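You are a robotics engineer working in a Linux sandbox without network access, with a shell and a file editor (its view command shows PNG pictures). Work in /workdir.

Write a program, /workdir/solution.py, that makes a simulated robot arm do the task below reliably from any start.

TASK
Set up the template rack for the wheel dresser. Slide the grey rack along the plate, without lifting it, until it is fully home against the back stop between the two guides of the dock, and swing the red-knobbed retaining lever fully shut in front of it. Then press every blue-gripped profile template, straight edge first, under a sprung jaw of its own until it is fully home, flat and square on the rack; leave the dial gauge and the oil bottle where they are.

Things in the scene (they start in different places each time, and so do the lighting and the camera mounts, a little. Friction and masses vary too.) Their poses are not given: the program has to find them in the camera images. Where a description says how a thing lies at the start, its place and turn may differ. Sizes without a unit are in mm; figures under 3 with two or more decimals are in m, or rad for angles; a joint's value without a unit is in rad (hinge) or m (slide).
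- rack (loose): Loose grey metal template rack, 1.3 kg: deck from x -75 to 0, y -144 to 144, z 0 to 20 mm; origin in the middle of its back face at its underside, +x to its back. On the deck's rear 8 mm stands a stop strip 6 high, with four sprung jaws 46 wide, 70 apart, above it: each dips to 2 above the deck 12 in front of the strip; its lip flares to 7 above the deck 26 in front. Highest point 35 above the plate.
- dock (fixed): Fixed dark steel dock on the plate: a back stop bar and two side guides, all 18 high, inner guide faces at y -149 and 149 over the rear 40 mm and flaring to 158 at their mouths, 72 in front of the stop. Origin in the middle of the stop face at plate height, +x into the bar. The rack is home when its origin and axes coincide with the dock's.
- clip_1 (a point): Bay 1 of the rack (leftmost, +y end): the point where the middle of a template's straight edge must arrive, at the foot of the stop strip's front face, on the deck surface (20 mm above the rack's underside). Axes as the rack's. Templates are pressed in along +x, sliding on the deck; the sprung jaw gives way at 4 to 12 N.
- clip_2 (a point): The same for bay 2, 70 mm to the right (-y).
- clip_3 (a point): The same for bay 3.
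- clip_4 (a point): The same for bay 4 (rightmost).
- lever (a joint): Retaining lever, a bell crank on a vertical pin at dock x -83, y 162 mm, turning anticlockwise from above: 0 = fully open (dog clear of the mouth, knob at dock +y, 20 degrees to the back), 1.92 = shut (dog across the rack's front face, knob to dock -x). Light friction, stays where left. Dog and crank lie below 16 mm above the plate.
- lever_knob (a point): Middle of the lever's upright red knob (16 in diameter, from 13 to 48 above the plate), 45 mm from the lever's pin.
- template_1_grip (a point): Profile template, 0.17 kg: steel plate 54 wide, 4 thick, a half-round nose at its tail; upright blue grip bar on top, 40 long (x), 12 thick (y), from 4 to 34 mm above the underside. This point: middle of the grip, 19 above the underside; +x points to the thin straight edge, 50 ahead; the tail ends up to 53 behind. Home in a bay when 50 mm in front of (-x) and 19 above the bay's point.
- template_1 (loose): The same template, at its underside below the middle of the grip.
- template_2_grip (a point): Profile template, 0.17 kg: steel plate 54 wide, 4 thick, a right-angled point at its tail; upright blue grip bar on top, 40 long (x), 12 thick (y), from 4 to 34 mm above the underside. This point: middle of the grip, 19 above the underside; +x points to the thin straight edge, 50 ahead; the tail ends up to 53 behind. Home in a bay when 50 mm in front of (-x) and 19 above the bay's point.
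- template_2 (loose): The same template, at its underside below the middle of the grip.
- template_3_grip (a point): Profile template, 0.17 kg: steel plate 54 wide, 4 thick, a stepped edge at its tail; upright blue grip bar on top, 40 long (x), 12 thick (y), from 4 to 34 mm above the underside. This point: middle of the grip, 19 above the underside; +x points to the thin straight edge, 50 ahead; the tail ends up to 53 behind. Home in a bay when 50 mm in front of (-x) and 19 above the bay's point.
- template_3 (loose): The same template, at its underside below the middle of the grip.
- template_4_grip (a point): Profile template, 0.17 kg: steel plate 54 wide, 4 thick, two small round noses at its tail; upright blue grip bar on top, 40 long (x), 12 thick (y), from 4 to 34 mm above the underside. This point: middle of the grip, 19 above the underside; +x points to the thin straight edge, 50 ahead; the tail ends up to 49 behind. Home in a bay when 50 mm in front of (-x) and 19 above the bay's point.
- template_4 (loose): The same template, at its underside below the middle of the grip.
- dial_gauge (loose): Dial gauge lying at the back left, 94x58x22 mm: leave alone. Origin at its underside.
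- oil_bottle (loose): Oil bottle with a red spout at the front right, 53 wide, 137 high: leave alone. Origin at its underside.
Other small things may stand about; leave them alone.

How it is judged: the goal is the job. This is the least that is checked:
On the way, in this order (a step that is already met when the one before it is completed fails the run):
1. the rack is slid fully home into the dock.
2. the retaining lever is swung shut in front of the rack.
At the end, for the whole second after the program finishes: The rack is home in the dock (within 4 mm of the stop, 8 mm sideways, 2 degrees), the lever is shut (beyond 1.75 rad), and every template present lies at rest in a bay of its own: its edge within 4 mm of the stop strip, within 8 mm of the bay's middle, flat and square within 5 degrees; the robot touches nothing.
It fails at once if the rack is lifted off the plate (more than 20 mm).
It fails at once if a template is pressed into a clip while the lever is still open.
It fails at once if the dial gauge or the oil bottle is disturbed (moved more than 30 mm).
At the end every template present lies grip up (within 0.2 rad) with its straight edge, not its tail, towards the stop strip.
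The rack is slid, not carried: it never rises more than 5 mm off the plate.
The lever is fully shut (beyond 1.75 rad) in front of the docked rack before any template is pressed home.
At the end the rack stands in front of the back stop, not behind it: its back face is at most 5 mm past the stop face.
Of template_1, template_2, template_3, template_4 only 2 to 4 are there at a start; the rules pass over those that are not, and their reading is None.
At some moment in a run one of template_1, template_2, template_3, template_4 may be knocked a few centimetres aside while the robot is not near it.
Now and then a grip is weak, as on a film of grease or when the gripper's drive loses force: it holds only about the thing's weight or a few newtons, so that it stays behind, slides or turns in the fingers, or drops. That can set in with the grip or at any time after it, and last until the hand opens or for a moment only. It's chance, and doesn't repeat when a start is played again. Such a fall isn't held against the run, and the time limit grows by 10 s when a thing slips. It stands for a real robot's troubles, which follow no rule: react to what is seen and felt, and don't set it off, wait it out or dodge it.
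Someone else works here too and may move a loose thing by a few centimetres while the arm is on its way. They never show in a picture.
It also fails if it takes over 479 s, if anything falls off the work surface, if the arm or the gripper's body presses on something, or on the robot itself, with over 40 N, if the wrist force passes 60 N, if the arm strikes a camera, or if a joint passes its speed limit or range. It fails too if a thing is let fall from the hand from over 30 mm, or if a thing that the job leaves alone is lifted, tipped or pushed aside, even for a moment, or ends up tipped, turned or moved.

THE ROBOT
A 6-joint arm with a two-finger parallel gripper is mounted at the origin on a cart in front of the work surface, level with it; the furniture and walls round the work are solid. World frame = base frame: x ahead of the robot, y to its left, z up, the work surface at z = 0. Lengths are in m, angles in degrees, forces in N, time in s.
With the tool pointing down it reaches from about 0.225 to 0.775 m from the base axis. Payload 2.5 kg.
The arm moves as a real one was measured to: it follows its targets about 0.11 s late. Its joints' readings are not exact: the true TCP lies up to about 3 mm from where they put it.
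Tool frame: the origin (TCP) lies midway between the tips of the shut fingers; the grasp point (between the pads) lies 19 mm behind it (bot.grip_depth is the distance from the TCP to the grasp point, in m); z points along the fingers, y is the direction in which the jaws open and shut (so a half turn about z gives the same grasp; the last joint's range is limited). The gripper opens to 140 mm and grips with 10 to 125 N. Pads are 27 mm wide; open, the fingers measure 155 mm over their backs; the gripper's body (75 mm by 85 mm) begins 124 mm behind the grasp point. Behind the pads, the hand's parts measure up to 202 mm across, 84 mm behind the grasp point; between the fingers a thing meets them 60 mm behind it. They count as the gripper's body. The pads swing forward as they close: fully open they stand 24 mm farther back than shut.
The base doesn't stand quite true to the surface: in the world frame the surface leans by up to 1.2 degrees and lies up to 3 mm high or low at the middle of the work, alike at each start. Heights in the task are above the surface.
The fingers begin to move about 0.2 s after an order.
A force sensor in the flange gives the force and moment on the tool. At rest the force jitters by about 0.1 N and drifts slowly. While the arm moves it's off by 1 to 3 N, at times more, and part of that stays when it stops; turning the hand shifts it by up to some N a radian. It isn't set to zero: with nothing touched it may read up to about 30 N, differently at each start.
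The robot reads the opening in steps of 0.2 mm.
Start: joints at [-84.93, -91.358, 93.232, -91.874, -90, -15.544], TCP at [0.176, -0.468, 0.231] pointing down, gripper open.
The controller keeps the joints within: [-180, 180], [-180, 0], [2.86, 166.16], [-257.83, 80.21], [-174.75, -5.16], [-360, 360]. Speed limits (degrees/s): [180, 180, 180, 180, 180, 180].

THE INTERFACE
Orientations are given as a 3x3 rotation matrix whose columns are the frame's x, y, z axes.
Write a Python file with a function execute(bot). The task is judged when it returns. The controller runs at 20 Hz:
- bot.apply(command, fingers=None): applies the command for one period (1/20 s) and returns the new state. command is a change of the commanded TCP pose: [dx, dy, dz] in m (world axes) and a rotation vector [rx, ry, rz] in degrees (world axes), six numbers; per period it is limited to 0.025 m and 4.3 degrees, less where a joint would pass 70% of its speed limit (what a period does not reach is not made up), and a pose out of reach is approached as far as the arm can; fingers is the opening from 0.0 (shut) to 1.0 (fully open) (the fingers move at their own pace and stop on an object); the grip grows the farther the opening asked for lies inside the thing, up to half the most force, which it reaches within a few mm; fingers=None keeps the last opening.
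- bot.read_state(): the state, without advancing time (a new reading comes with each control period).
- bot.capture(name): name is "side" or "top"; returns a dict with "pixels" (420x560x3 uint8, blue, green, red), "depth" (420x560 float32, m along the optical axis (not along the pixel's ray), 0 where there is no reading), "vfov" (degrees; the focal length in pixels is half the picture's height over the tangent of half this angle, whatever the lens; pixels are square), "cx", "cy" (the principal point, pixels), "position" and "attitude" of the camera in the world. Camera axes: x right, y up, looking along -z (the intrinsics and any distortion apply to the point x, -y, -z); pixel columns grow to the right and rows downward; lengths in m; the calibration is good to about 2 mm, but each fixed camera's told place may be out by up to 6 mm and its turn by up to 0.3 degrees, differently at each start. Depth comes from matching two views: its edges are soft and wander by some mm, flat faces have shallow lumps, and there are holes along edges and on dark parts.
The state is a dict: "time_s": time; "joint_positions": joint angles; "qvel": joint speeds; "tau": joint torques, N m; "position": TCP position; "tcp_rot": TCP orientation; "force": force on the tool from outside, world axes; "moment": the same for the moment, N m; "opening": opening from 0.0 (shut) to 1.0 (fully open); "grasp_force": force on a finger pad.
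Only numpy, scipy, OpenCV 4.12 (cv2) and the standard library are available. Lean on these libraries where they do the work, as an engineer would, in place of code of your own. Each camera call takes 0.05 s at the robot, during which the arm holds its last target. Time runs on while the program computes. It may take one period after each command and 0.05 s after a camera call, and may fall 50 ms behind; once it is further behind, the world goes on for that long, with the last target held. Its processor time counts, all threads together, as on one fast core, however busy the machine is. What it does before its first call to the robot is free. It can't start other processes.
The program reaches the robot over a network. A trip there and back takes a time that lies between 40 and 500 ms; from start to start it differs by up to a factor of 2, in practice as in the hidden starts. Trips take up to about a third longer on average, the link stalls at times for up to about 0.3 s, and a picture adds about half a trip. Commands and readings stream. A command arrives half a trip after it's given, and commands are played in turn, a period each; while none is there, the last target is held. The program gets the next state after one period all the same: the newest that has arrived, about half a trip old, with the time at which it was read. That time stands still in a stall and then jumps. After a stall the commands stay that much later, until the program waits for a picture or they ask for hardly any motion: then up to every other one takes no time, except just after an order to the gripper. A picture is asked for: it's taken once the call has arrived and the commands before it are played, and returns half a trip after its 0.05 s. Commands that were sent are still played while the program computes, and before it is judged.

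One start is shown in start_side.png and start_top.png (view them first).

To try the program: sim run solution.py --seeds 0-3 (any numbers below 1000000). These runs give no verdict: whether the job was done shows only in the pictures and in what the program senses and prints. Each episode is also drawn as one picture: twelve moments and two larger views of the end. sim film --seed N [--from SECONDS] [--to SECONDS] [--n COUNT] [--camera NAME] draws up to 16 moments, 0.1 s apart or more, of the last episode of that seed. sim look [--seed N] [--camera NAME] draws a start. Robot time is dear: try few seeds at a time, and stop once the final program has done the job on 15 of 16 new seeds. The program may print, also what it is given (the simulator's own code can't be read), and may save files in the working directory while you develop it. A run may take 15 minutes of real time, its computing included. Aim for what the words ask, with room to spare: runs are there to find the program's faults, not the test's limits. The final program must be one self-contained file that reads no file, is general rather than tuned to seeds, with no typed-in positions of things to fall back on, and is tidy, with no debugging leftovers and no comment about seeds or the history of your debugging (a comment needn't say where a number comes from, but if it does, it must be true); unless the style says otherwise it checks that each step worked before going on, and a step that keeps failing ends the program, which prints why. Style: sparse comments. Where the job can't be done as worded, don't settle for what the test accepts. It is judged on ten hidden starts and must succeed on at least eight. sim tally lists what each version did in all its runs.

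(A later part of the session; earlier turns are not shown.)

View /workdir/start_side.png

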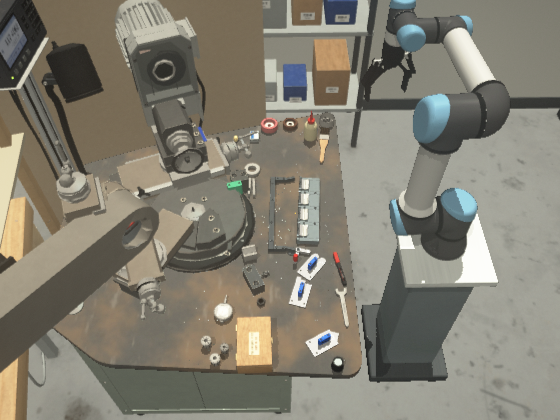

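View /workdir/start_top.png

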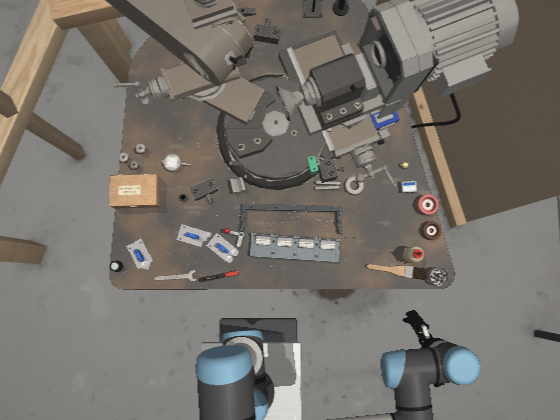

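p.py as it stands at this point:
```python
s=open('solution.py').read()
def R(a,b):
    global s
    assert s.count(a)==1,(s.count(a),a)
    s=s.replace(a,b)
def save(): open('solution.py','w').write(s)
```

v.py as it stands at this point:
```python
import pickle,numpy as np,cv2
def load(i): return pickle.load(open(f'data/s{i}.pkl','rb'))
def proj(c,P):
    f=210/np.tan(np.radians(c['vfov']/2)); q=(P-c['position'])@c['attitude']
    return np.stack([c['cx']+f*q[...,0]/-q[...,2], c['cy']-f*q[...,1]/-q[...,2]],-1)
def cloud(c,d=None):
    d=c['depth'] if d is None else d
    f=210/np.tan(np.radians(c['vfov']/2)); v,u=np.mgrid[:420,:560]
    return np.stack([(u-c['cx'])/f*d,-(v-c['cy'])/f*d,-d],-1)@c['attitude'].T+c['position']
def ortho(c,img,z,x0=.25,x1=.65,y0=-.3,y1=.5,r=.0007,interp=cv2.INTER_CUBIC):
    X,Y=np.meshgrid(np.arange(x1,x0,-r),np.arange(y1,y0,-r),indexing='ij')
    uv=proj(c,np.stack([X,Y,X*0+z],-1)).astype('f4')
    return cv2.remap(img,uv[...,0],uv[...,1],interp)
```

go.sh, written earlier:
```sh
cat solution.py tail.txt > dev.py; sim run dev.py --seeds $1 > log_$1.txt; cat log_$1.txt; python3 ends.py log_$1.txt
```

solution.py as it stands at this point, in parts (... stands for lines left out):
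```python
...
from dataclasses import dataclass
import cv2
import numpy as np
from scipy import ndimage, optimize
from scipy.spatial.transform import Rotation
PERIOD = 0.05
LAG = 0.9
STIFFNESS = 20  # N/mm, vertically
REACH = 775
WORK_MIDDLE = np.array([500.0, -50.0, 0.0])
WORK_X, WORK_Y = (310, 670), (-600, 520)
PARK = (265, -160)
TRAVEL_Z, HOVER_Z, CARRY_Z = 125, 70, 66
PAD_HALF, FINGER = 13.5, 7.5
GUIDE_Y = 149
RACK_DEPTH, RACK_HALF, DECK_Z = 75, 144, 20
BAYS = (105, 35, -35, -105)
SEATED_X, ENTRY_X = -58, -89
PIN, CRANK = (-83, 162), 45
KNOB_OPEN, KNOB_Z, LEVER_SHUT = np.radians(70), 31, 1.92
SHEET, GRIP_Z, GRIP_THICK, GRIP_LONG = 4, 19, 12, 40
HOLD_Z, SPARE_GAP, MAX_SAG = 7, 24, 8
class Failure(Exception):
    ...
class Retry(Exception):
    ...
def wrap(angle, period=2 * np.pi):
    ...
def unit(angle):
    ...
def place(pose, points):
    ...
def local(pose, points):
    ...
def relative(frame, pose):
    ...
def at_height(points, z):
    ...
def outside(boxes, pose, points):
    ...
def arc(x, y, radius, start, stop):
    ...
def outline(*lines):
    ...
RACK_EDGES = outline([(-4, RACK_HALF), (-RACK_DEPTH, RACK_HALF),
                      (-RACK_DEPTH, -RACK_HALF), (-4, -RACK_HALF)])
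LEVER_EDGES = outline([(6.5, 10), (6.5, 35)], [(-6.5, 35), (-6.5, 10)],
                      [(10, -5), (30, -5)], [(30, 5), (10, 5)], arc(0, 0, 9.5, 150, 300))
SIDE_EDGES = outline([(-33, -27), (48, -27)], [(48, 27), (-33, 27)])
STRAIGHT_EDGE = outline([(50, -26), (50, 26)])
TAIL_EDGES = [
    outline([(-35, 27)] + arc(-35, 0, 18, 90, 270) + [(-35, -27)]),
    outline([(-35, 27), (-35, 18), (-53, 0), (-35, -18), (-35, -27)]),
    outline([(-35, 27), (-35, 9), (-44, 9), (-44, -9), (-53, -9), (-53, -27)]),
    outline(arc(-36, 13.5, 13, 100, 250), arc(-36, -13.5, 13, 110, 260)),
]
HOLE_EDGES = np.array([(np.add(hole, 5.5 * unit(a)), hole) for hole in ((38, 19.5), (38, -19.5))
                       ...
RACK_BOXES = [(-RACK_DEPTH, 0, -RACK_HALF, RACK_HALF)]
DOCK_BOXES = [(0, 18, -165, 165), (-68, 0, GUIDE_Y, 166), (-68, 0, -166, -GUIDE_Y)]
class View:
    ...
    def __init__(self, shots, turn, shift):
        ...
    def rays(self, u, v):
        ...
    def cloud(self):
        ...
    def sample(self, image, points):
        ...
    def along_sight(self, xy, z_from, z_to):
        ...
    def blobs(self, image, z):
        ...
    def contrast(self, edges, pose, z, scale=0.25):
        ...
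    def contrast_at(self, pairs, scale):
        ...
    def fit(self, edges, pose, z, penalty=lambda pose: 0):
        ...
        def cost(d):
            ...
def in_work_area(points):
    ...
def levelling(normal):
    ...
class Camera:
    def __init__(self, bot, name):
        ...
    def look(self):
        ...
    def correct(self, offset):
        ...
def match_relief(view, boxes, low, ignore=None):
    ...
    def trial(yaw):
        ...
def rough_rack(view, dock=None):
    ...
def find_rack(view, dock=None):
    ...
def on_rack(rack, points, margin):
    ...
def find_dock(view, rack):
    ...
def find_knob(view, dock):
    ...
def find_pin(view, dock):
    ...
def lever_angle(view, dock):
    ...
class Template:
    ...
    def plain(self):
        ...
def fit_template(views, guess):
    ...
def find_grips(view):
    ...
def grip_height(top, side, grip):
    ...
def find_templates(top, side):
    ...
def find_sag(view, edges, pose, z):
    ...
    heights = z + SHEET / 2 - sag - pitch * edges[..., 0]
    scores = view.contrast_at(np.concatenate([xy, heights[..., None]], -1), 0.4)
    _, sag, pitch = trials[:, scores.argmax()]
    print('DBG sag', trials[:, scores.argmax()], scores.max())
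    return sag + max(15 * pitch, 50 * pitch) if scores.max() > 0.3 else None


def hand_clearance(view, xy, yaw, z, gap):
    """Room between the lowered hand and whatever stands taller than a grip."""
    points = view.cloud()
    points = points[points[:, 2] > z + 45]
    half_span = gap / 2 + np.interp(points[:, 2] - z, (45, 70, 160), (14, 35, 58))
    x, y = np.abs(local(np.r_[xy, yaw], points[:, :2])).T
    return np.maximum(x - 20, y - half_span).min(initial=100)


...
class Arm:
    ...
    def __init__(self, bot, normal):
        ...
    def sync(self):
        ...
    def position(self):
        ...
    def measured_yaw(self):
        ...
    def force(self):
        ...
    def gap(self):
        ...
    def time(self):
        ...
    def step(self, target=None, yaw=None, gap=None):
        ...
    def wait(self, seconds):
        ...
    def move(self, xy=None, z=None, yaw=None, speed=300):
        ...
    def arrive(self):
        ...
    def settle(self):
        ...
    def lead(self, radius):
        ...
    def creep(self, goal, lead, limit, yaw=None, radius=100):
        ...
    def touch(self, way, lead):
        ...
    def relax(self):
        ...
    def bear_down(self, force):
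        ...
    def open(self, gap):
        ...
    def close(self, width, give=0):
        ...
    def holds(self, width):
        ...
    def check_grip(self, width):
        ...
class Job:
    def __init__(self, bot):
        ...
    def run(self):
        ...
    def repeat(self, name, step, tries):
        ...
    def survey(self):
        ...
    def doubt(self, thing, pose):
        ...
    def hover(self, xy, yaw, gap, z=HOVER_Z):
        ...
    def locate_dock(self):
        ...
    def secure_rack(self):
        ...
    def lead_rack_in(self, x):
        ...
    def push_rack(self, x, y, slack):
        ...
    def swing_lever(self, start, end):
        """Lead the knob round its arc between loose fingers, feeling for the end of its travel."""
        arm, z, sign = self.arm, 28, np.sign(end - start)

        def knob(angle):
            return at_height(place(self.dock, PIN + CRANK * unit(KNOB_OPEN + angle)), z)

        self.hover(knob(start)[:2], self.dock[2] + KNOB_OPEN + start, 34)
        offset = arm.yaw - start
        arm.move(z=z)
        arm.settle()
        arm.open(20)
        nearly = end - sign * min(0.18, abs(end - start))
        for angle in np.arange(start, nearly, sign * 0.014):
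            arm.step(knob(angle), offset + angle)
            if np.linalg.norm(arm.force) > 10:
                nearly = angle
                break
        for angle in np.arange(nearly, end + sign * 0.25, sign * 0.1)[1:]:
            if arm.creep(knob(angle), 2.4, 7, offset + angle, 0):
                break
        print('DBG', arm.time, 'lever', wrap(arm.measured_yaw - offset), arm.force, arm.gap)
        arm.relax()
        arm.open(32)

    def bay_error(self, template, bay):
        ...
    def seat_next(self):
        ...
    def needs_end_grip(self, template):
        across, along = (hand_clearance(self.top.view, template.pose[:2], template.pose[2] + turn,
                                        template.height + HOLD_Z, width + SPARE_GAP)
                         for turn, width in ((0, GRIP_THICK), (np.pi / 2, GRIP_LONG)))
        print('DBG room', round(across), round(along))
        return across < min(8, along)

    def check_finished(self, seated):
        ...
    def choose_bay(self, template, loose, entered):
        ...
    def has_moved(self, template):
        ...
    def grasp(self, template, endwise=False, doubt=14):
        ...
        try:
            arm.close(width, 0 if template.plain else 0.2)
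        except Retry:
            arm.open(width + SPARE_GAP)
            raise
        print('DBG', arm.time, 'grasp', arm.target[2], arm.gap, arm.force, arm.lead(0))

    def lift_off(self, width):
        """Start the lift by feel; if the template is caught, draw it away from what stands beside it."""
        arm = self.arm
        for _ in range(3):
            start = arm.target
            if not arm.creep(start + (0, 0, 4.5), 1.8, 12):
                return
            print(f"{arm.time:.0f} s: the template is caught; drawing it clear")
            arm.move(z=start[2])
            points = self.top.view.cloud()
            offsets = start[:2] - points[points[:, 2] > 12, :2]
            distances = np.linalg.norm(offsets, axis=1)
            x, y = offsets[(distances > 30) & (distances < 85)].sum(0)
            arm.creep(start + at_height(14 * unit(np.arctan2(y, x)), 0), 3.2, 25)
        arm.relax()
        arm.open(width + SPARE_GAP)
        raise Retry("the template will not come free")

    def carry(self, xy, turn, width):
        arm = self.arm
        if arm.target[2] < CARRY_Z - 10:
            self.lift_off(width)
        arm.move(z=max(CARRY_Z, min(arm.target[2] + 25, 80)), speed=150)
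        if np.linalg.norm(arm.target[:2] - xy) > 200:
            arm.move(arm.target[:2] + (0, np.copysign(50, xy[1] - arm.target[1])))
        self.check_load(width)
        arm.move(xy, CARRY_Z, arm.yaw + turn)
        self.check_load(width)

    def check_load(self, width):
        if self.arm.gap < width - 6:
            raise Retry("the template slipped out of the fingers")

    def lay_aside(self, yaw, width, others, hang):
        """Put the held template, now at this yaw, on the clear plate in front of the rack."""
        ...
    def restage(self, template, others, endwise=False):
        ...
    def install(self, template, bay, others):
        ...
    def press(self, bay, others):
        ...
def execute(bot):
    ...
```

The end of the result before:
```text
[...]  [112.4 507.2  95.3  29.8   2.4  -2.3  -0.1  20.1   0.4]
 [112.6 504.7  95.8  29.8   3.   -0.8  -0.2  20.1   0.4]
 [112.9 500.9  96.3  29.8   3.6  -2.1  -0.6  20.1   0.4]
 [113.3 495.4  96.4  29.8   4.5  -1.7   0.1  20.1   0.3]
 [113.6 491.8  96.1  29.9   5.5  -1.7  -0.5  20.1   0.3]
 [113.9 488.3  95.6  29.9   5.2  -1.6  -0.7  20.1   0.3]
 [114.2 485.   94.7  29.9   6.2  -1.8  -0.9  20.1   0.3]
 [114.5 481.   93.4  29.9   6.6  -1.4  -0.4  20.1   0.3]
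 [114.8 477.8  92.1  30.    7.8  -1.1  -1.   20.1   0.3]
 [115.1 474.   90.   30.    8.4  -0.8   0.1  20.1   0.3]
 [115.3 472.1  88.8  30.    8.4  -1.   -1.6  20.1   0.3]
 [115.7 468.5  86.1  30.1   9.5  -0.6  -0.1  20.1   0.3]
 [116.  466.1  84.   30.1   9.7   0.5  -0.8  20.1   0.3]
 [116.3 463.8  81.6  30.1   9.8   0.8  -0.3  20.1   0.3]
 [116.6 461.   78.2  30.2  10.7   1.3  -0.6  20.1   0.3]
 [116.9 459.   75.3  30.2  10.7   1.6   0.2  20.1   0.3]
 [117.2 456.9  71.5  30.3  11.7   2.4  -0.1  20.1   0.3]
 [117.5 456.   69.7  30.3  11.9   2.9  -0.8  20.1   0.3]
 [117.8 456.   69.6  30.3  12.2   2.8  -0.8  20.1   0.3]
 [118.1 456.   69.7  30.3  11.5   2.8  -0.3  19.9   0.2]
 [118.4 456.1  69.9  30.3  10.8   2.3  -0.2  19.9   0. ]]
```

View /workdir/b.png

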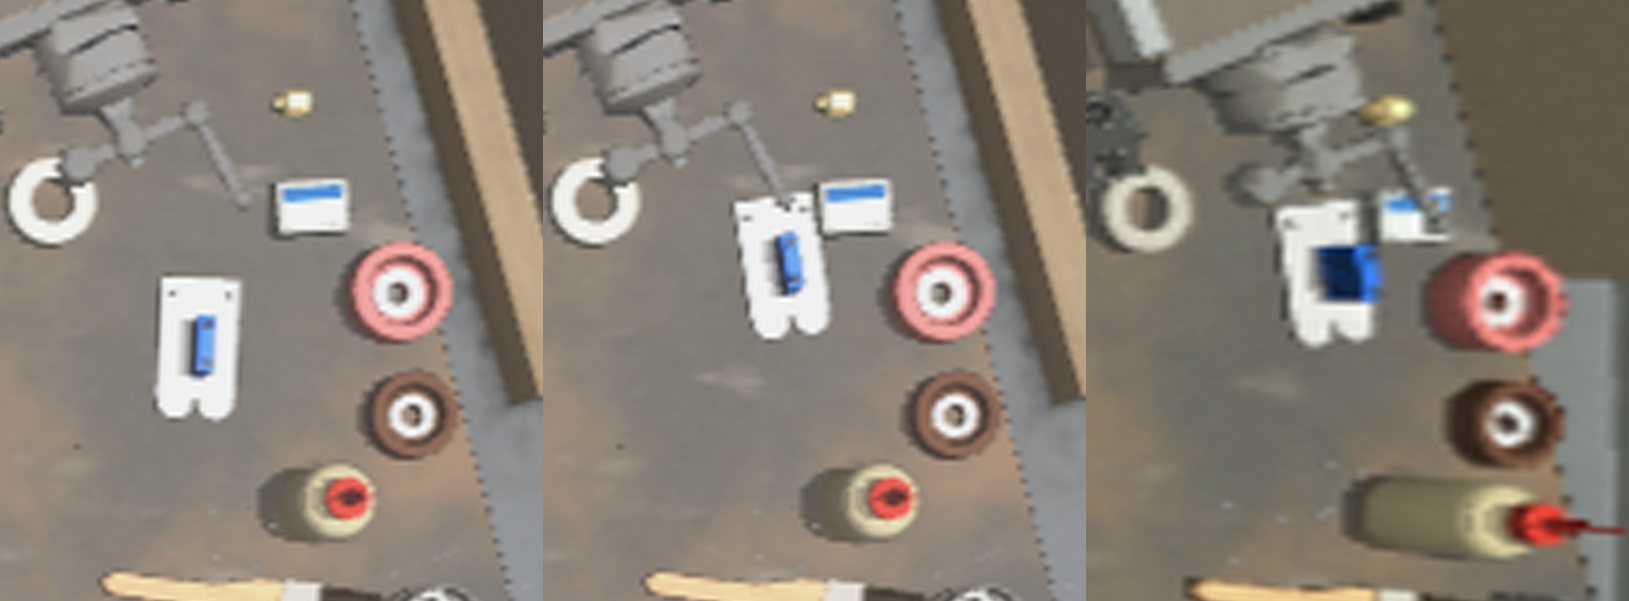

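```bash
cd /workdir; cat > p5.py <<'E'
from p import *
import p
R("REACH = 775","REACH = 810")
R('''        for angle in np.arange(start, nearly, sign * 0.014):
            arm.step(knob(angle), offset + angle)
''','''        for angle in np.r_[np.arange(start, nearly, sign * 0.014), np.full(12, nearly)]:
            arm.step(knob(angle), offset + angle)
            arm.bias = arm.bias + 0.08 * arm.force  # the sensor's zero wanders as the hand turns
''')
R("arm.creep(knob(angle), 2.4, 7,","arm.creep(knob(angle), 2.4, 8,")
R('''            arm.move(arm.target[:2] + (0, np.copysign(50, xy[1] - arm.target[1])))
''','''            behind = np.clip(arm.target[0] - self.rack[0] + 30, 0, 50)
            arm.move(arm.target[:2] + (-behind, np.copysign(50 - behind / 2, xy[1] - arm.target[1])))
''')
R('''            arm.creep(start + at_height(14 * unit(np.arctan2(y, x)), 0), 3.2, 25)
''','''            arm.work_loose(unit(np.arctan2(y, x)), 14)
''')
R('''    def touch(self''','''    def work_loose(self, heading, distance):
        """Pull with a bounded force while rocking about a point behind the hand."""
        start, yaw = self.target, self.yaw
        for i in range(200):
            gained = (self.position - start)[:2] @ heading
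            if gained > distance and i % 10 == 0:
                break
            rock = 0.05 * np.sin(i * np.pi / 10)
            offset = (gained + min(1.8, 0.2 * i)) * heading + 50 * rock * heading[::-1] * (-1, 1)
            self.step(start + at_height(offset, 0), yaw + rock)
            print('DBG w', i, round(gained, 2), self.force) if i % 5 == 0 else 0
        self.move(start[:2] + gained * heading, yaw=yaw)
        self.wait(LAG)

    def touch(self''')
R("(8, 14, np.radians(4))","(8, 18, np.radians(4))")
save()
E
python3 p5.py; cp solution.py t2.py; cat >> t2.py <<'E'
def execute(bot):
    np.set_printoptions(precision=1,suppress=True)
    j=Job(bot);a=j.arm
    j.dock=j.rack=np.array([589.2,-94.4,-.06])
    j.side.correct(find_knob(j.top.view,j.dock)-find_knob(j.side.view,j.dock))
    for c in(j.top,j.side): c.correct((-4.35,-2.65))
    a.shift[2]-=4;a.target[2]-=4
    j.hover(place(j.dock,(-30,0)),0,0);a.wait(26-a.time);j.survey()
    t=max((t for t in find_templates(j.top.view,j.side.view) if t.pose[1]>0),key=lambda t:t.pose[0]);print(t.pose)
    j.grasp(t);j.lift_off(12);print(a.time,a.force);a.move(z=HOLD_Z);a.wait(1);a.open(36)
E
time sim run t2.py --seeds 2
python3 - <<'E'
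from solution import *
import pickle
from v import load
C,S=pickle.load(open('data/r13097.pkl','rb'))
class B:
    def capture(s,n): c=[c for m,t,c in C if m==n][-1]; return {**c,'depth':c['depth']/1e4}
T,S=Camera(B(),'top'),Camera(B(),'side');d=np.array([581,-76,.06]);S.correct(find_knob(T.view,d)-find_knob(S.view,d))
for t in find_templates(T.view,S.view): print(t.pose,t.height,t.plain,[hand_clearance(v.view,t.pose[:2],t.pose[2]+a,7,g) for v in(T,S) for a,g in((0,36),(1.57,64))])
print([(p.round(),round(a)) for p,a in T.view.blobs(T.view.blue,19)])
E
```

```text
seed 2: stopped at 34.18 s: the program stopped with an error, or used up its computing time (34.18 s, 0.62 s of it while the program computed)
  peaks (forces smoothed over 0.04 s; joint_speed as a share of its limit): {'wrist_N': 1.96, 'joint_speed': 0.36}; upsets: ['template_1 was moved 19 mm at 32.2 s']
  printed:
    Traceback (most recent call last):
      File "/workdir/t2.py", line 988, in execute
        j.grasp(t);j.lift_off(12);print(a.time,a.force);a.move(z=HOLD_Z);a.wait(1);a.open(36)
        ~~~~~~~^^^
      File "/workdir/t2.py", line 852, in grasp
        self.doubt("template", template.pose)
        ~~~~~~~~~~^^^^^^^^^^^^^^^^^^^^^^^^^^^
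      File "/workdir/t2.py", line 612, in doubt
        raise Retry(f"the {thing} seems to have been moved")
    program.Retry: the template seems to have been moved
    [549.2 235.5   6.2]
    DBG fresh 80 122 183
seed 2 drawn, picture: /workdir/pics/film_42_2.png
1 run
[ 6.13133755e+02 -4.67980558e+02  1.58956159e-01] 0 True [np.float64(12.806908394866284), np.float64(-15.624660925015576), np.float64(12.63333180372215), np.float64(-18.80388498394143)]
[518.24607559  25.80923507  -3.05249096] 19 False [np.float64(-16.043016147313374), np.float64(-19.056982726036363), np.float64(-16.99683192608191), np.float64(-16.078320592412965)]
[(array([ 614., -469.,   -3.]), 401), (array([520.,  27.,  -3.]), 428)]

real	3m16.510s
user	0m0.058s
sys	0m0.063s
```

```bash
cd /workdir; sed -i 's/j.hover(place(j.dock,(-30,0)),0,0);a.wait(26-a.time)/j.hover(np.array([550,235.]),0,36);a.wait(1)/' t2.py; time sim run t2.py --seeds 2
```

```text
seed 2: stopped at 24.60 s: the force at the wrist passed 60 N (24.6 s, 0.49 s of it while the program computed)
  peaks (forces smoothed over 0.04 s; joint_speed as a share of its limit): {'wrist_N': 60.18, 'joint_speed': 0.35}; upsets: ['template_1 was moved 19 mm at 8.4 s']
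  printed:
    [566.1 227.1   6.2]
    DBG fresh 0 81 176
    DBG 21.8333 grasp 7.0 9.628 [0.7 0.9 3.1] 0.6439488455788421
    23 s: the template is caught; drawing it clear
    DBG w 0 -0.4 [ 19.    5.  -26.2]
    DBG w 5 -0.41 [ 20.    5.1 -27.9]
    DBG w 10 -0.34 [ 8.9  2.6 -8.4]
    DBG w 15 -0.26 [-1.8  1.6  5.8]
seed 2 drawn, picture: /workdir/pics/film_43_2.png
1 run

real	1m50.079s
user	0m0.052s
sys	0m0.176s
```

```bash
cd /workdir; cat > p6.py <<'E'
from p import *
import p
a=p.s.index("    def work_loose"); b=p.s.index("    def touch(")
p.s=p.s[:a]+'''    def pull(self, force, distance, seconds):
        """Ease into a steady pull, giving way to side loads, until the hand has come this far."""
        start, size = self.position, np.linalg.norm(force)
        for i in range(round(seconds / PERIOD)):
            if (self.position - start) @ force > distance * size:
                return True
            self.step(self.target + (force + self.force) * PERIOD * 0.3 / (STIFFNESS * LAG))
            print('DBG w', i, self.position - start, self.force) if i % 10 == 0 else 0
        return False

'''+p.s[b:]
a=p.s.index("    def lift_off"); b=p.s.index("    def carry(")
p.s=p.s[:a]+'''    def lift_off(self, width):
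        """Start the lift by feel; a caught template is drawn aside or, failing that, eased upwards."""
        arm, start = self.arm, self.arm.target
        if not arm.creep(start + (0, 0, 4.5), 1.8, 12):
            return
        print(f"{arm.time:.0f} s: the template is caught on something")
        arm.move(z=start[2])
        arm.wait(LAG)
        points = self.top.view.cloud()
        offsets = start[:2] - points[points[:, 2] > 12, :2]
        distances = np.linalg.norm(offsets, axis=1)
        away = unit(np.arctan2(*offsets[(distances > 30) & (distances < 85)].sum(0)[::-1]))
        if arm.creep(start + at_height(14 * away, 0), 2.4, 20):
            arm.relax()
            arm.wait(LAG)
            free = arm.pull(np.array([0, 0, 47]), 5, 14)
            arm.relax()
            if not free:
                arm.open(width + SPARE_GAP)
                raise Retry("the template will not come free")
            arm.wait(LAG)
            arm.creep(arm.target + at_height(10 * away, 0), 2.4, 20)
        arm.creep(arm.target + (0, 0, 4.5), 1.8, 12)
        arm.wait(LAG)
        if arm.force[2] < -12:
            arm.move(z=start[2] + 2, speed=10)
            arm.open(width + SPARE_GAP)
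            raise Retry("the template is still caught")

'''+p.s[b:]
save()
E
python3 p6.py; sed -n '/^def execute(bot):$/h;//!H;${x;p}' t2.py > t2tail.txt; cat solution.py t2tail.txt > t2.py; time sim run t2.py --seeds 2
```

```text
seed 2: stopped at 42.60 s: the program stopped with an error, or used up its computing time (42.6 s, 0.35 s of it while the program computed)
  peaks (forces smoothed over 0.04 s; joint_speed as a share of its limit): {'wrist_N': 37.92, 'joint_speed': 0.36}; upsets: ['template_1 was moved 19 mm at 8.3 s']
  printed:
    Traceback (most recent call last):
      File "/workdir/t2.py", line 995, in execute
        j.grasp(t);j.lift_off(12);print(a.time,a.force);a.move(z=HOLD_Z);a.wait(1);a.open(36)
                   ~~~~~~~~~~^^^^
      File "/workdir/t2.py", line 882, in lift_off
        raise Retry("the template will not come free")
    program.Retry: the template will not come free
    [566.1 227.1   6.2]
    DBG fresh 0 83 183
    DBG 21.5833 grasp 7.0 9.628 [-0.3  1.   3.6] 0.647378032529955
    23 s: the template is caught on something
    DBG w 0 [-0.  0.  0.] [ 3.9 -0.8 -1.7]
    DBG w 10 [0. 0. 0.] [ 3.4 -1.2 -1.9]
    DBG w 20 [ 0.  -0.   0.1] [ 6.2  0.  -5.6]
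    DBG w 30 [ 0.  -0.   0.2] [  9.1   0.5 -10.1]
    DBG w 40 [ 0.1 -0.   0.3] [ 10.2   0.5 -12.4]
    DBG w 50 [ 0.1 -0.   0.5] [ 12.3   0.9 -16.6]
    DBG w 60 [ 0.1 -0.1  0.5] [ 13.5   1.5 -19.3]
    DBG w 70 [ 0.2 -0.1  0.6] [ 14.5   1.3 -21.2]
    DBG w 80 [ 0.2 -0.1  0.7] [ 15.    1.4 -22.9]
    DBG w 90 [ 0.2 -0.1  0.8] [ 15.4   2.  -25.5]
    DBG w 100 [ 0.2 -0.1  0.9] [ 15.7   1.6 -26.4]
    DBG w 110 [ 0.3 -0.1  0.9] [ 15.5   1.7 -27.3]
    DBG w 120 [ 0.3 -0.1  1. ] [ 15.8   1.7 -28.8]
    DBG w 130 [ 0.4 -0.1  1. ] [ 15.2   1.9 -29.1]
    DBG w 140 [ 0.4 -0.1  1.1] [ 15.3   1.7 -30.3]
    DBG w 150 [ 0.4 -0.1  1.2] [ 15.    1.9 -31. ]
    DBG w 160 [ 0.5 -0.1  1.2] [ 14.4   1.5 -31.7]
    DBG w 170 [ 0.5 -0.1  1.3] [ 14.8   1.6 -32.3]
    DBG w 180 [ 0.5 -0.1  1.3] [ 14.4   1.6 -32.8]
    DBG w 190 [ 0.6 -0.1  1.3] [ 13.9   1.2 -33.4]
    DBG w 200 [ 0.6 -0.1  1.4] [ 13.8   1.7 -34. ]
    DBG w 210 [ 0.6 -0.1  1.4] [ 13.3   1.5 -34.2]
    DBG w 220 [ 0.6 -0.1  1.5] [ 13.5   1.6 -34.5]
    DBG w 230 [ 0.7 -0.1  1.5] [ 12.8   1.3 -35.2]
    DBG w 240 [ 0.7 -0.1  1.5] [ 12.5   1.4 -35.4]
    DBG w 250 [ 0.7 -0.1  1.6] [ 12.2   0.9 -35.9]
    DBG w 260 [ 0.7 -0.1  1.6] [ 11.9   1.1 -35.7]
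    DBG w 270 [ 0.8 -0.1  1.6] [ 11.6   0.9 -36.3]
seed 2 drawn, picture: /workdir/pics/film_44_2.png
1 run

real	3m45.943s
user	0m0.071s
sys	0m0.046s
```

```bash
cd /workdir; cat > p7.py <<'E'
from p import *
import p
a=p.s.index("    def pull"); b=p.s.index("    def touch(")
p.s=p.s[:a]+'''    def pull_up(self, force, rise, seconds):
        """Ease into a pull that levels off at this force; True once the hand has risen."""
        start = self.position
        # The loaded arm flexes towards its base, so the target leans outwards.
        way = at_height(0.4 * start[:2] / np.linalg.norm(start[:2]), 1)
        end = self.time + seconds
        while self.position[2] - start[2] < rise and self.time < end:
            before, spare = self.time, force - np.linalg.norm(self.force)
            self.step(self.target + way * spare * 0.8 * PERIOD / (STIFFNESS * LAG))
            print('DBG w', self.time, self.position - start, self.force) if int(self.time*2) > int(before*2) else 0
        return self.position[2] - start[2] >= rise

'''+p.s[b:]
R("arm.pull(np.array([0, 0, 47]), 5, 14)","arm.pull_up(50, 4, 12)")
save()
E
python3 p7.py; cat solution.py t2tail.txt > t2.py; time sim run t2.py --seeds 2
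```

```text
seed 2: stopped at 41.66 s: the program stopped with an error, or used up its computing time (41.66 s, 1.12 s of it while the program computed)
  peaks (forces smoothed over 0.04 s; joint_speed as a share of its limit): {'wrist_N': 49.95, 'joint_speed': 0.36}; upsets: ['template_1 was moved 19 mm at 8.9 s']
  printed:
    Traceback (most recent call last):
      File "/workdir/t2.py", line 997, in execute
        j.grasp(t);j.lift_off(12);print(a.time,a.force);a.move(z=HOLD_Z);a.wait(1);a.open(36)
                   ~~~~~~~~~~^^^^
      File "/workdir/t2.py", line 884, in lift_off
        raise Retry("the template will not come free")
    program.Retry: the template will not come free
    [566.1 227.1   6.2]
    DBG fresh 0 82 184
    DBG 22.5 grasp 7.0 9.628 [0.2 1.1 4.6] 0.6510056651624203
    24 s: the template is caught on something
    DBG w 28.0 [ 0. -0.  0.] [ 4.9 -0.9 -1. ]
    DBG w 28.5417 [ 0. -0.  0.] [ 5.3 -1.  -1.6]
    DBG w 29.025 [0.1 0.  0.3] [  8.7  -0.3 -10.3]
    DBG w 29.5083 [0.2 0.  0.6] [ 11.6  -0.3 -18.5]
    DBG w 30.0167 [0.3 0.  0.9] [ 14.   -0.3 -25.3]
    DBG w 30.5333 [0.4 0.  1.2] [ 16.8   0.1 -31.6]
    DBG w 31.0417 [0.4 0.  1.3] [ 18.1  -0.  -35.1]
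    DBG w 31.5083 [0.5 0.  1.5] [ 19.7   0.2 -37.8]
    DBG w 32.025 [0.5 0.  1.5] [ 20.4   0.5 -39.9]
    DBG w 32.5917 [0.5 0.  1.6] [ 20.8   0.2 -41.4]
    DBG w 33.05 [0.6 0.  1.6] [ 21.1   0.3 -41.9]
    DBG w 33.525 [0.6 0.  1.7] [ 21.3   0.3 -42.9]
    DBG w 34.0083 [0.6 0.  1.7] [ 21.8   0.6 -43.5]
    DBG w 34.5333 [0.6 0.  1.7] [ 21.9   0.1 -43.9]
    DBG w 35.0083 [0.6 0.  1.7] [ 21.9   0.4 -44.4]
    DBG w 35.5083 [0.6 0.  1.7] [ 22.    0.2 -44.5]
    DBG w 36.125 [0.6 0.  1.7] [ 22.2   0.2 -44.5]
    DBG w 36.5333 [0.6 0.  1.7] [ 22.3  -0.  -44.4]
    DBG w 37.0 [0.6 0.  1.7] [ 22.3   0.6 -44.7]
    DBG w 37.5083 [0.6 0.  1.7] [ 22.1   0.3 -44.7]
    DBG w 38.1917 [0.6 0.  1.7] [ 22.3   0.4 -44.7]
    DBG w 38.6083 [0.6 0.  1.7] [ 22.2   0.4 -44.6]
    DBG w 39.0083 [0.6 0.  1.7] [ 22.4   0.5 -44.5]
    DBG w 39.5583 [0.6 0.  1.7] [ 22.2   0.3 -44.7]
seed 2 drawn, picture: /workdir/pics/film_45_2.png
1 run

real	3m42.891s
user	0m0.097s
sys	0m0.094s
```

```bash
cd /workdir; python3 - <<'E'
from p import *
R("0.4 * start[:2]","0.7 * start[:2]")
R("spare * 0.8 * PERIOD","spare * PERIOD")
R("arm.pull_up(50, 4, 12)","arm.pull_up(51, 4, 12)")
save()
E
cat solution.py t2tail.txt > t2.py; time sim run t2.py --seeds 2
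```

```text
seed 2: stopped at 39.06 s: the force at the wrist passed 60 N (39.06 s, 0.4 s of it while the program computed)
  peaks (forces smoothed over 0.04 s; joint_speed as a share of its limit): {'wrist_N': 60.0, 'joint_speed': 0.36}; upsets: ['template_1 was moved 19 mm at 8.4 s']
  printed:
    [566.1 227.1   6.2]
    DBG fresh 0 83 180
    DBG 21.5833 grasp 7.0 9.628 [-0.4  1.   3.5] 0.6390243156883613
    23 s: the template is caught on something
    DBG w 29.0167 [ 0. -0.  0.] [ 3.8 -1.8 -1.6]
    DBG w 29.5 [-0. -0. -0.] [ 4.3 -1.8 -1.5]
    DBG w 30.0083 [0.1 0.1 0.2] [ 4.4 -1.8 -5.2]
    DBG w 30.525 [0.3 0.1 0.6] [  5.   -2.8 -14.7]
    DBG w 31.0333 [0.5 0.2 1.1] [  6.2  -4.1 -22.4]
    DBG w 31.5 [0.6 0.2 1.3] [  6.9  -4.5 -26.7]
    DBG w 32.0167 [0.8 0.2 1.7] [  7.4  -5.1 -33.8]
    DBG w 32.5833 [0.9 0.2 1.9] [  7.7  -5.9 -38.5]
    DBG w 33.0417 [1.  0.2 2.1] [  8.2  -5.7 -40.7]
    DBG w 33.5167 [1.1 0.3 2.2] [  8.3  -6.4 -42.2]
    DBG w 34.0 [1.2 0.3 2.3] [  8.2  -6.8 -43.7]
    DBG w 34.525 [1.3 0.3 2.6] [  7.8  -7.5 -42.5]
    DBG w 35.0 [1.3 0.3 2.6] [  7.3  -7.5 -43.4]
    DBG w 35.5 [1.4 0.3 2.7] [  8.1  -7.3 -45. ]
    DBG w 36.1167 [-3.5  3.   3.9] [-56.   -0.   13.9]
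    DBG w 36.525 [-3.5  3.1  4. ] [-56.2  -0.2  12.7]
    DBG w 37.0417 [-3.5  3.   4. ] [-56.2  -0.2  13.6]
    DBG w 37.5 [-3.5  3.   3.9] [-56.1  -0.3  14.3]
    DBG w 38.1833 [-3.6  3.   3.8] [-56.3  -0.4  16.1]
    DBG w 38.6 [-3.6  2.9  3.7] [-56.6   0.1  17.5]
seed 2 drawn, picture: /workdir/pics/film_46_2.png
1 run

real	2m24.517s
user	0m0.078s
sys	0m0.046s
```

```bash
cd /workdir; cat > p8.py <<'E'
from p import *
import p
a=p.s.index("    def pull_up"); b=p.s.index("    def touch(")
p.s=p.s[:a]+'''    def pull_up(self, force, seconds):
        """Ease into a pull that levels off at this force; True as soon as the load gives."""
        start, end = self.position, self.time + seconds
        # The loaded arm flexes towards its base, so the target leans outwards.
        way = at_height(0.55 * start[:2] / np.linalg.norm(start[:2]), 1)
        while np.linalg.norm(self.position - start) < 4:
            if self.time > end:
                return False
            spare = force - np.linalg.norm(self.force)
            self.step(self.target + way * spare * PERIOD / (STIFFNESS * LAG))
        return True

'''+p.s[b:]
R("arm.pull_up(51, 4, 12)","arm.pull_up(52, 12)")
R("self.arm, 28, np.sign","self.arm, 36, np.sign")
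R('''def hand_clearance(view, xy, yaw, z, gap):
    """Room between the lowered hand and whatever stands taller than a grip."""
    points = view.cloud()
''','''def hand_clearance(points, xy, yaw, z, gap):
    """Room between the lowered hand and those points that stand taller than a grip."""
''')
R('''        across, along = (hand_clearance(self.top.view, template''','''        knob = place(self.dock, np.subtract(PIN, (CRANK, 0)) + 8 * unit(np.arange(8) * np.pi / 4))
        points = np.vstack([self.top.view.cloud(), at_height(knob, 55)])
        across, along = (hand_clearance(points, template''')
save()
E
python3 p8.py; python3 -m pyflakes solution.py; cp tail.txt tail0.txt; cat >> tail.txt <<'E'

_press,_end,_init,_install=Job.press,Job.needs_end_grip,Job.__init__,Job.install
def init(s,bot):
    _init(s,bot); k=int(abs(bot.capture('top')['position'][0])*1e7)%100000
    s.faults={76094:[],13097:[],57207:['tip','ok','short']}.get(k,['end','ok','high'])
def end(s,t):
    if s.faults[:1]==['end']: s.faults.pop(0); print('INJECT end'); return True
    return _end(s,t)
def install(s,t,bay,o):
    f=s.faults.pop(0) if s.faults else 'ok'; a=s.arm; mv=Arm.move
    def move(xy=None,z=None,yaw=None,speed=300):
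        if (f=='tip' and speed==30) or (f=='high' and speed==40):
            print('INJECT',f); mv(a,z=z); a.open(36); raise Retry('injected')
        if f=='short' and speed==30:
            print('INJECT',f); mv(a,xy-10*unit(s.rack[2]),speed=30); s.presses[bay]+=1; a.wait(.5); a.open(36); raise Retry('injected')
        mv(a,xy,z,yaw,speed)
    a.move=move
    try: _install(s,t,bay,o)
    finally: del a.move
Job.__init__,Job.needs_end_grip,Job.install=init,end,install
E
time bash go.sh 2,15,6,14 | grep -v -e slid -e 'DBG \[' -e 'cam dock' -e ' rack [-0-9]' -e pushed -e 'side rack' -e ' grip ' -e '^     \[' -e 'DBG dock' -e plate; cp tail.txt tail_inj.txt; cp tail0.txt tail.txt
```

View /workdir/a.png

```text
seed 2: ran (363.14 s, 6.42 s of it while the program computed)
  printed:
    DBG moved [1.33 4.27 0.02]
    DBG 121.1 lever 2.012402458609353 [ 3.6   9.25 -1.12] 20.086
    DBG 127.3667 [([-41.44, 320.06, -0.04], 0, True), ([-24.23, -364.09, -0.02], 0, True), ([-110.49, 439.21, -2.76], 0, True), ([-191.35, 355.25, -0.16], 0, True)]
    DBG errs {}
    DBG room 42 61
    DBG fresh 0 81 181
    DBG 136.4333 grasp 7.0 9.628 [ 0.73 -0.25  5.38] 0.6472096583068082
    DBG 160.5083 [([-41.43, 320.03, -0.04], 0, True), ([-24.24, -364.12, -0.02], 0, True), ([-110.52, 439.21, -2.76], 0, True), ([-191.35, 355.25, -0.16], 0, True)]
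    DBG errs {}
    DBG room 39 28
    DBG fresh 0 82 180
    DBG 168.2583 grasp 7.0 9.628 [0.81 0.52 4.74] 0.670003034678725
    DBG 192.9083 [([-41.4, 320.06, -0.04], 0, True), ([-24.23, -364.08, -0.02], 0, True), ([-110.54, 439.18, -2.76], 0, True), ([-191.35, 355.28, -0.16], 0, True)]
    DBG errs {}
    DBG room 44 58
    DBG fresh 0 81 182
    DBG 200.3167 grasp 7.0 9.628 [0.43 1.1  5.28] 0.6334404411458376
    DBG 224.4917 [([-41.43, 320.05, -0.04], 0, True), ([-24.24, -364.09, -0.02], 0, True), ([-110.52, 439.2, -2.76], 0, True), ([-191.36, 355.29, -0.16], 0, True)]
    DBG errs {}
    DBG room 44 37
    DBG fresh 0 80 182
    DBG 232.05 grasp 7.0 9.628 [-0.61 -0.09  4.94] 0.6422724459918919
    DBG sag [-2.    2.    0.09] 0.73226684
    DBG 256.7 deck True 3.6139062576194156 True [-3.33  0.08  8.87] 2.0686876405729038
    DBG 271.0167 press 2 True -3.0561732744162953 [-21.53   1.09  17.05] 2.274902773104076 9.461999999999998
    DBG room 51 39
    DBG fresh 0 260 290
    DBG 279.3667 grasp 7.0 9.628 [-0.3   0.27  2.2 ] 0.2594626078936295
    DBG 291.9 deck True -0.6560968954360149 False [-1.37  1.12  7.04] 0.2360093593597412
    DBG 297.7917 press 3 True 0.4275546657621092 [-20.36   3.5   13.26] 2.2579399503172652 9.628
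    DBG room 100 100
    DBG fresh 0 206 299
    DBG 306.3583 grasp 7.0 9.461999999999998 [-0.53  0.26  4.8 ] 0.3242353771925347
    DBG 318.8333 deck True 0.6794992424178545 False [-1.75 -0.13  8.34] 0.3975856304168701
    DBG 325.1667 press 1 True -0.7558141798448546 [-21.69   0.77  14.92] 2.250011979709341 9.461999999999998
    DBG room 51 28
    DBG fresh 0 66 284
    DBG 333.3583 grasp 7.0 9.461999999999998 [-0.46 -0.6   2.49] 0.30131663012453325
    DBG 348.9833 deck True 0.941403217547979 False [-2.31 -0.07  9.09] 0.6037938594818115
    DBG 355.1417 press 0 True -0.13882102812509345 [-19.68   0.7   16.03] 2.324232546890836 9.461999999999998
    DBG 361.2667 [([-58.64, 104.69, -3.11], 18, False), ([-57.52, 34.88, 3.13], 18, False), ([-58.72, -35.21, 3.08], 18, False), ([-58.63, -105.1, -3.12], 18, False)]
    DBG errs {0: [-0.85, -0.44, 0.03], 1: [0.27, -0.17, -0.02], 2: [-0.92, -0.18, -0.06], 3: [-0.84, 0.02, 0.02]}
    KEY 76094 wall [(2, 17, 1.9), (7, 58, 6.6), (90, 192, 5.1), (133, 289, 5.2), (193, 442, 2.7), (248, 601, 2.8), (361, 799, 1.8)]
seed 15: ran (160.52 s, 4.17 s of it while the program computed)
  printed:
    DBG moved [-0.83  9.97  0.01]
    DBG 100.1417 lever 2.020021579922709 [ 3.09 11.98 -0.12] 20.086
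    DBG 105.3333 [([10.25, -393.24, 0.1], 0, True), ([-27.7, 455.19, -1.91], 0, True)]
    DBG errs {}
    DBG room 15 -15
    DBG fresh 0 285 289
    DBG 113.6583 grasp 7.0 9.461999999999998 [-0.29  0.64  1.53] 0.29914275393282674
    DBG 124.525 deck True -0.5447556055373362 False [-2.43  1.23  8.47] 0.6000494956970215
    DBG 129.2167 press 3 True -1.812603080182086 [-22.15   1.72  14.31] 2.2946295415991123 9.461999999999998
    DBG room 13 16
    DBG fresh 0 104 102
    DBG 137.8833 grasp 7.0 9.461999999999998 [-0.66  0.25  2.8 ] 0.31553046843565113
    DBG 148.875 deck True 0.08235055167817151 False [-1.84 -0.36  8.46] 0.36319613456726074
    DBG 153.4167 press 0 True -0.7626215212168503 [-24.73  -2.98  19.39] 2.2357234778103083 9.461999999999998
    DBG 158.8083 [([-56.31, -104.1, 3.12], 20, False), ([-57.24, 105.56, -3.11], 20, False)]
    DBG errs {3: [1.69, 0.9, -0.02], 0: [0.76, 0.56, 0.03]}
    KEY 13097 wall [(3, 52, 2.5), (43, 117, 2.2), (105, 230, 5.3), (159, 343, 2.4)]
seed 6: ran (227.53 s, 3.67 s of it while the program computed)
  printed:
    DBG moved [-2.52  5.8   0.  ]
    DBG 98.75 lever 2.0123952269272323 [ 4.09 11.    0.54] 20.086
    DBG 104.2083 [([-87.49, 398.23, -1.54], 0, True), ([-80.26, -195.97, -2.94], 0, True)]
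    DBG errs {}
    DBG room 100 90
    DBG fresh 0 257 283
    DBG 111.6417 grasp 7.0 9.461999999999998 [-0.11 -1.63  2.22] 0.5571260445584182
    DBG 123.5833 deck True 0.2016937320913641 False [-0.51  1.18  8.77] 0.4060041904449463
    INJECT tip
    DBG 129.0083 [([-87.48, 398.19, -1.54], 0, True), ([-96.91, -104.06, 3.11], 14, False)]
    DBG errs {}
    DBG room 100 76
    DBG fresh 0 233 263
    DBG 142.4 grasp 22.595941285308157 9.461999999999998 [-1.66  0.43  5.16] 0.19504611552904014
    DBG 156.2583 [([-87.48, 398.23, -1.54], 0, True), ([-155.78, -4.12, -1.62], 0, True)]
    DBG errs {}
    DBG room 29 85
    DBG fresh 0 122 120
    DBG 162.3 grasp 7.0 9.461999999999998 [-0.14  0.76  4.68] 0.29994866385730995
    DBG 175.3583 deck True -0.5409996775652033 False [-1.91  0.66  9.18] 0.6867063045501709
    DBG 180.1167 press 3 True 0.37819195062077426 [-20.03   2.21  12.92] 2.3465002174409553 9.461999999999998
    DBG room 49 66
    DBG fresh 0 96 97
    DBG 188.9167 grasp 7.0 9.628 [0.32 0.16 2.74] 0.2642747198783307
    DBG 200.2917 deck True -0.5885013361967424 False [-2.1   1.65  9.33] 0.744931697845459
    INJECT short
    DBG 205.875 [([-56.59, -104.25, -3.14], 20, False), ([-75.97, 105.09, 3.14], 20, False)]
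    DBG errs {3: [1.41, 0.75, 0.0], 0: [-17.97, 0.09, -0.0]}
    DBG fresh 0 176 235
    DBG 216.0 grasp 25.695651371035815 9.628 [-1.46 -1.01  3.77] 0.25391367131743847
    DBG 221.45 press 0 True 0.026470691528409418 [-21.49   0.5   18.88] 2.272786475597104 9.628
    DBG 225.8333 [([-56.66, 104.44, 3.14], 20, False), ([-56.51, -104.24, -3.14], 20, False)]
    DBG errs {0: [1.34, -0.56, -0.0], 3: [1.49, 0.76, 0.0]}
    KEY 57207 wall [(3, 51, 3.3), (44, 112, 2.1), (84, 176, 1.9), (129, 260, 3.7), (186, 365, 2.5), (226, 448, 2.8)]
seed 14: ran (278.62 s, 3.74 s of it while the program computed)
  printed:
    DBG moved [-3.    8.43 -0.01]
    DBG 109.7417 lever 2.0154646128043634 [ 0.89 10.54  0.51] 20.086
    DBG 115.425 [([-116.36, 254.99, 2.39], 0, True), ([-169.76, 457.36, -1.09], 0, True)]
    DBG errs {}
    INJECT end
    DBG fresh 0 185 182
    DBG 122.525 grasp 7.0 37.35 [-1.26 -0.58  6.35] 0.5003554059789767
    DBG 138.3 [([-152.78, -0.26, 1.57], 0, True), ([-169.79, 457.36, -1.1], 0, True)]
    DBG errs {}
    DBG room 100 100
    DBG fresh 0 126 136
    DBG 145.5333 grasp 7.0 9.461999999999998 [-0.8   1.41  4.29] 0.35089153903225434
    DBG sag [6.   2.   0.24] 0.36436
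    DBG 176.7333 [([-153.78, 0.49, -1.57], 0, True), ([-169.75, 457.33, -1.1], 0, True)]
    DBG errs {}
    DBG room 35 91
    DBG fresh 0 116 124
    DBG 182.9417 grasp 7.0 9.461999999999998 [ 0.19 -0.62  4.54] 0.352093345518782
    INJECT high
    DBG 193.5167 [([-97.05, 36.48, 3.13], 15, False), ([-169.77, 457.36, -1.1], 0, True)]
    DBG errs {}
    DBG room 100 100
    DBG fresh 0 202 246
    DBG 207.3 grasp 22.469242225620896 9.461999999999998 [-1.41  0.66  3.31] 0.19080775433848665
    DBG 222.8833 [([-154.16, -2.0, -1.58], 0, True), ([-169.78, 457.36, -1.1], 0, True)]
    DBG errs {}
    DBG room 32 88
    DBG fresh 0 111 116
    DBG 228.975 grasp 7.0 9.461999999999998 [-0.31 -0.52  4.6 ] 0.355181950688727
    DBG 240.6 deck True -0.13471271498124082 False [-2.83  2.   13.65] 1.129227876663208
    DBG 245.9833 press 3 True -0.11984611705569392 [-21.23   1.32  14.57] 2.3288078539215578 9.461999999999998
    DBG room 100 100
    DBG fresh 0 99 142
    DBG 254.9167 grasp 7.0 9.461999999999998 [-0.53  0.78  4.01] 0.34353607370191663
    DBG 266.5083 deck True -0.32488300722414465 False [-1.99  0.54  9.17] 0.47934651374816895
    DBG 272.15 press 0 True -1.1668229524384799 [-23.04  -0.63  16.45] 2.264488729077856 9.461999999999998
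    DBG 276.875 [([-56.5, -104.08, -3.11], 21, False), ([-57.15, 106.18, -3.13], 20, False)]
    DBG errs {3: [1.61, 0.84, 0.03], 0: [0.85, 1.18, 0.02]}
    KEY 75505 wall [(2, 45, 2.3), (9, 64, 2.7), (93, 175, 1.9), (137, 254, 2.3), (177, 332, 2.4), (222, 421, 1.9), (277, 543, 3.8)]
seed 2 drawn, picture: /workdir/pics/film_50_2.png
seed 6 drawn, picture: /workdir/pics/film_50_6.png
seed 14 drawn, picture: /workdir/pics/film_50_14.png
seed 15 drawn, picture: /workdir/pics/film_50_15.png
4 run

real	13m59.685s
user	0m1.118s
sys	0m1.007s
```

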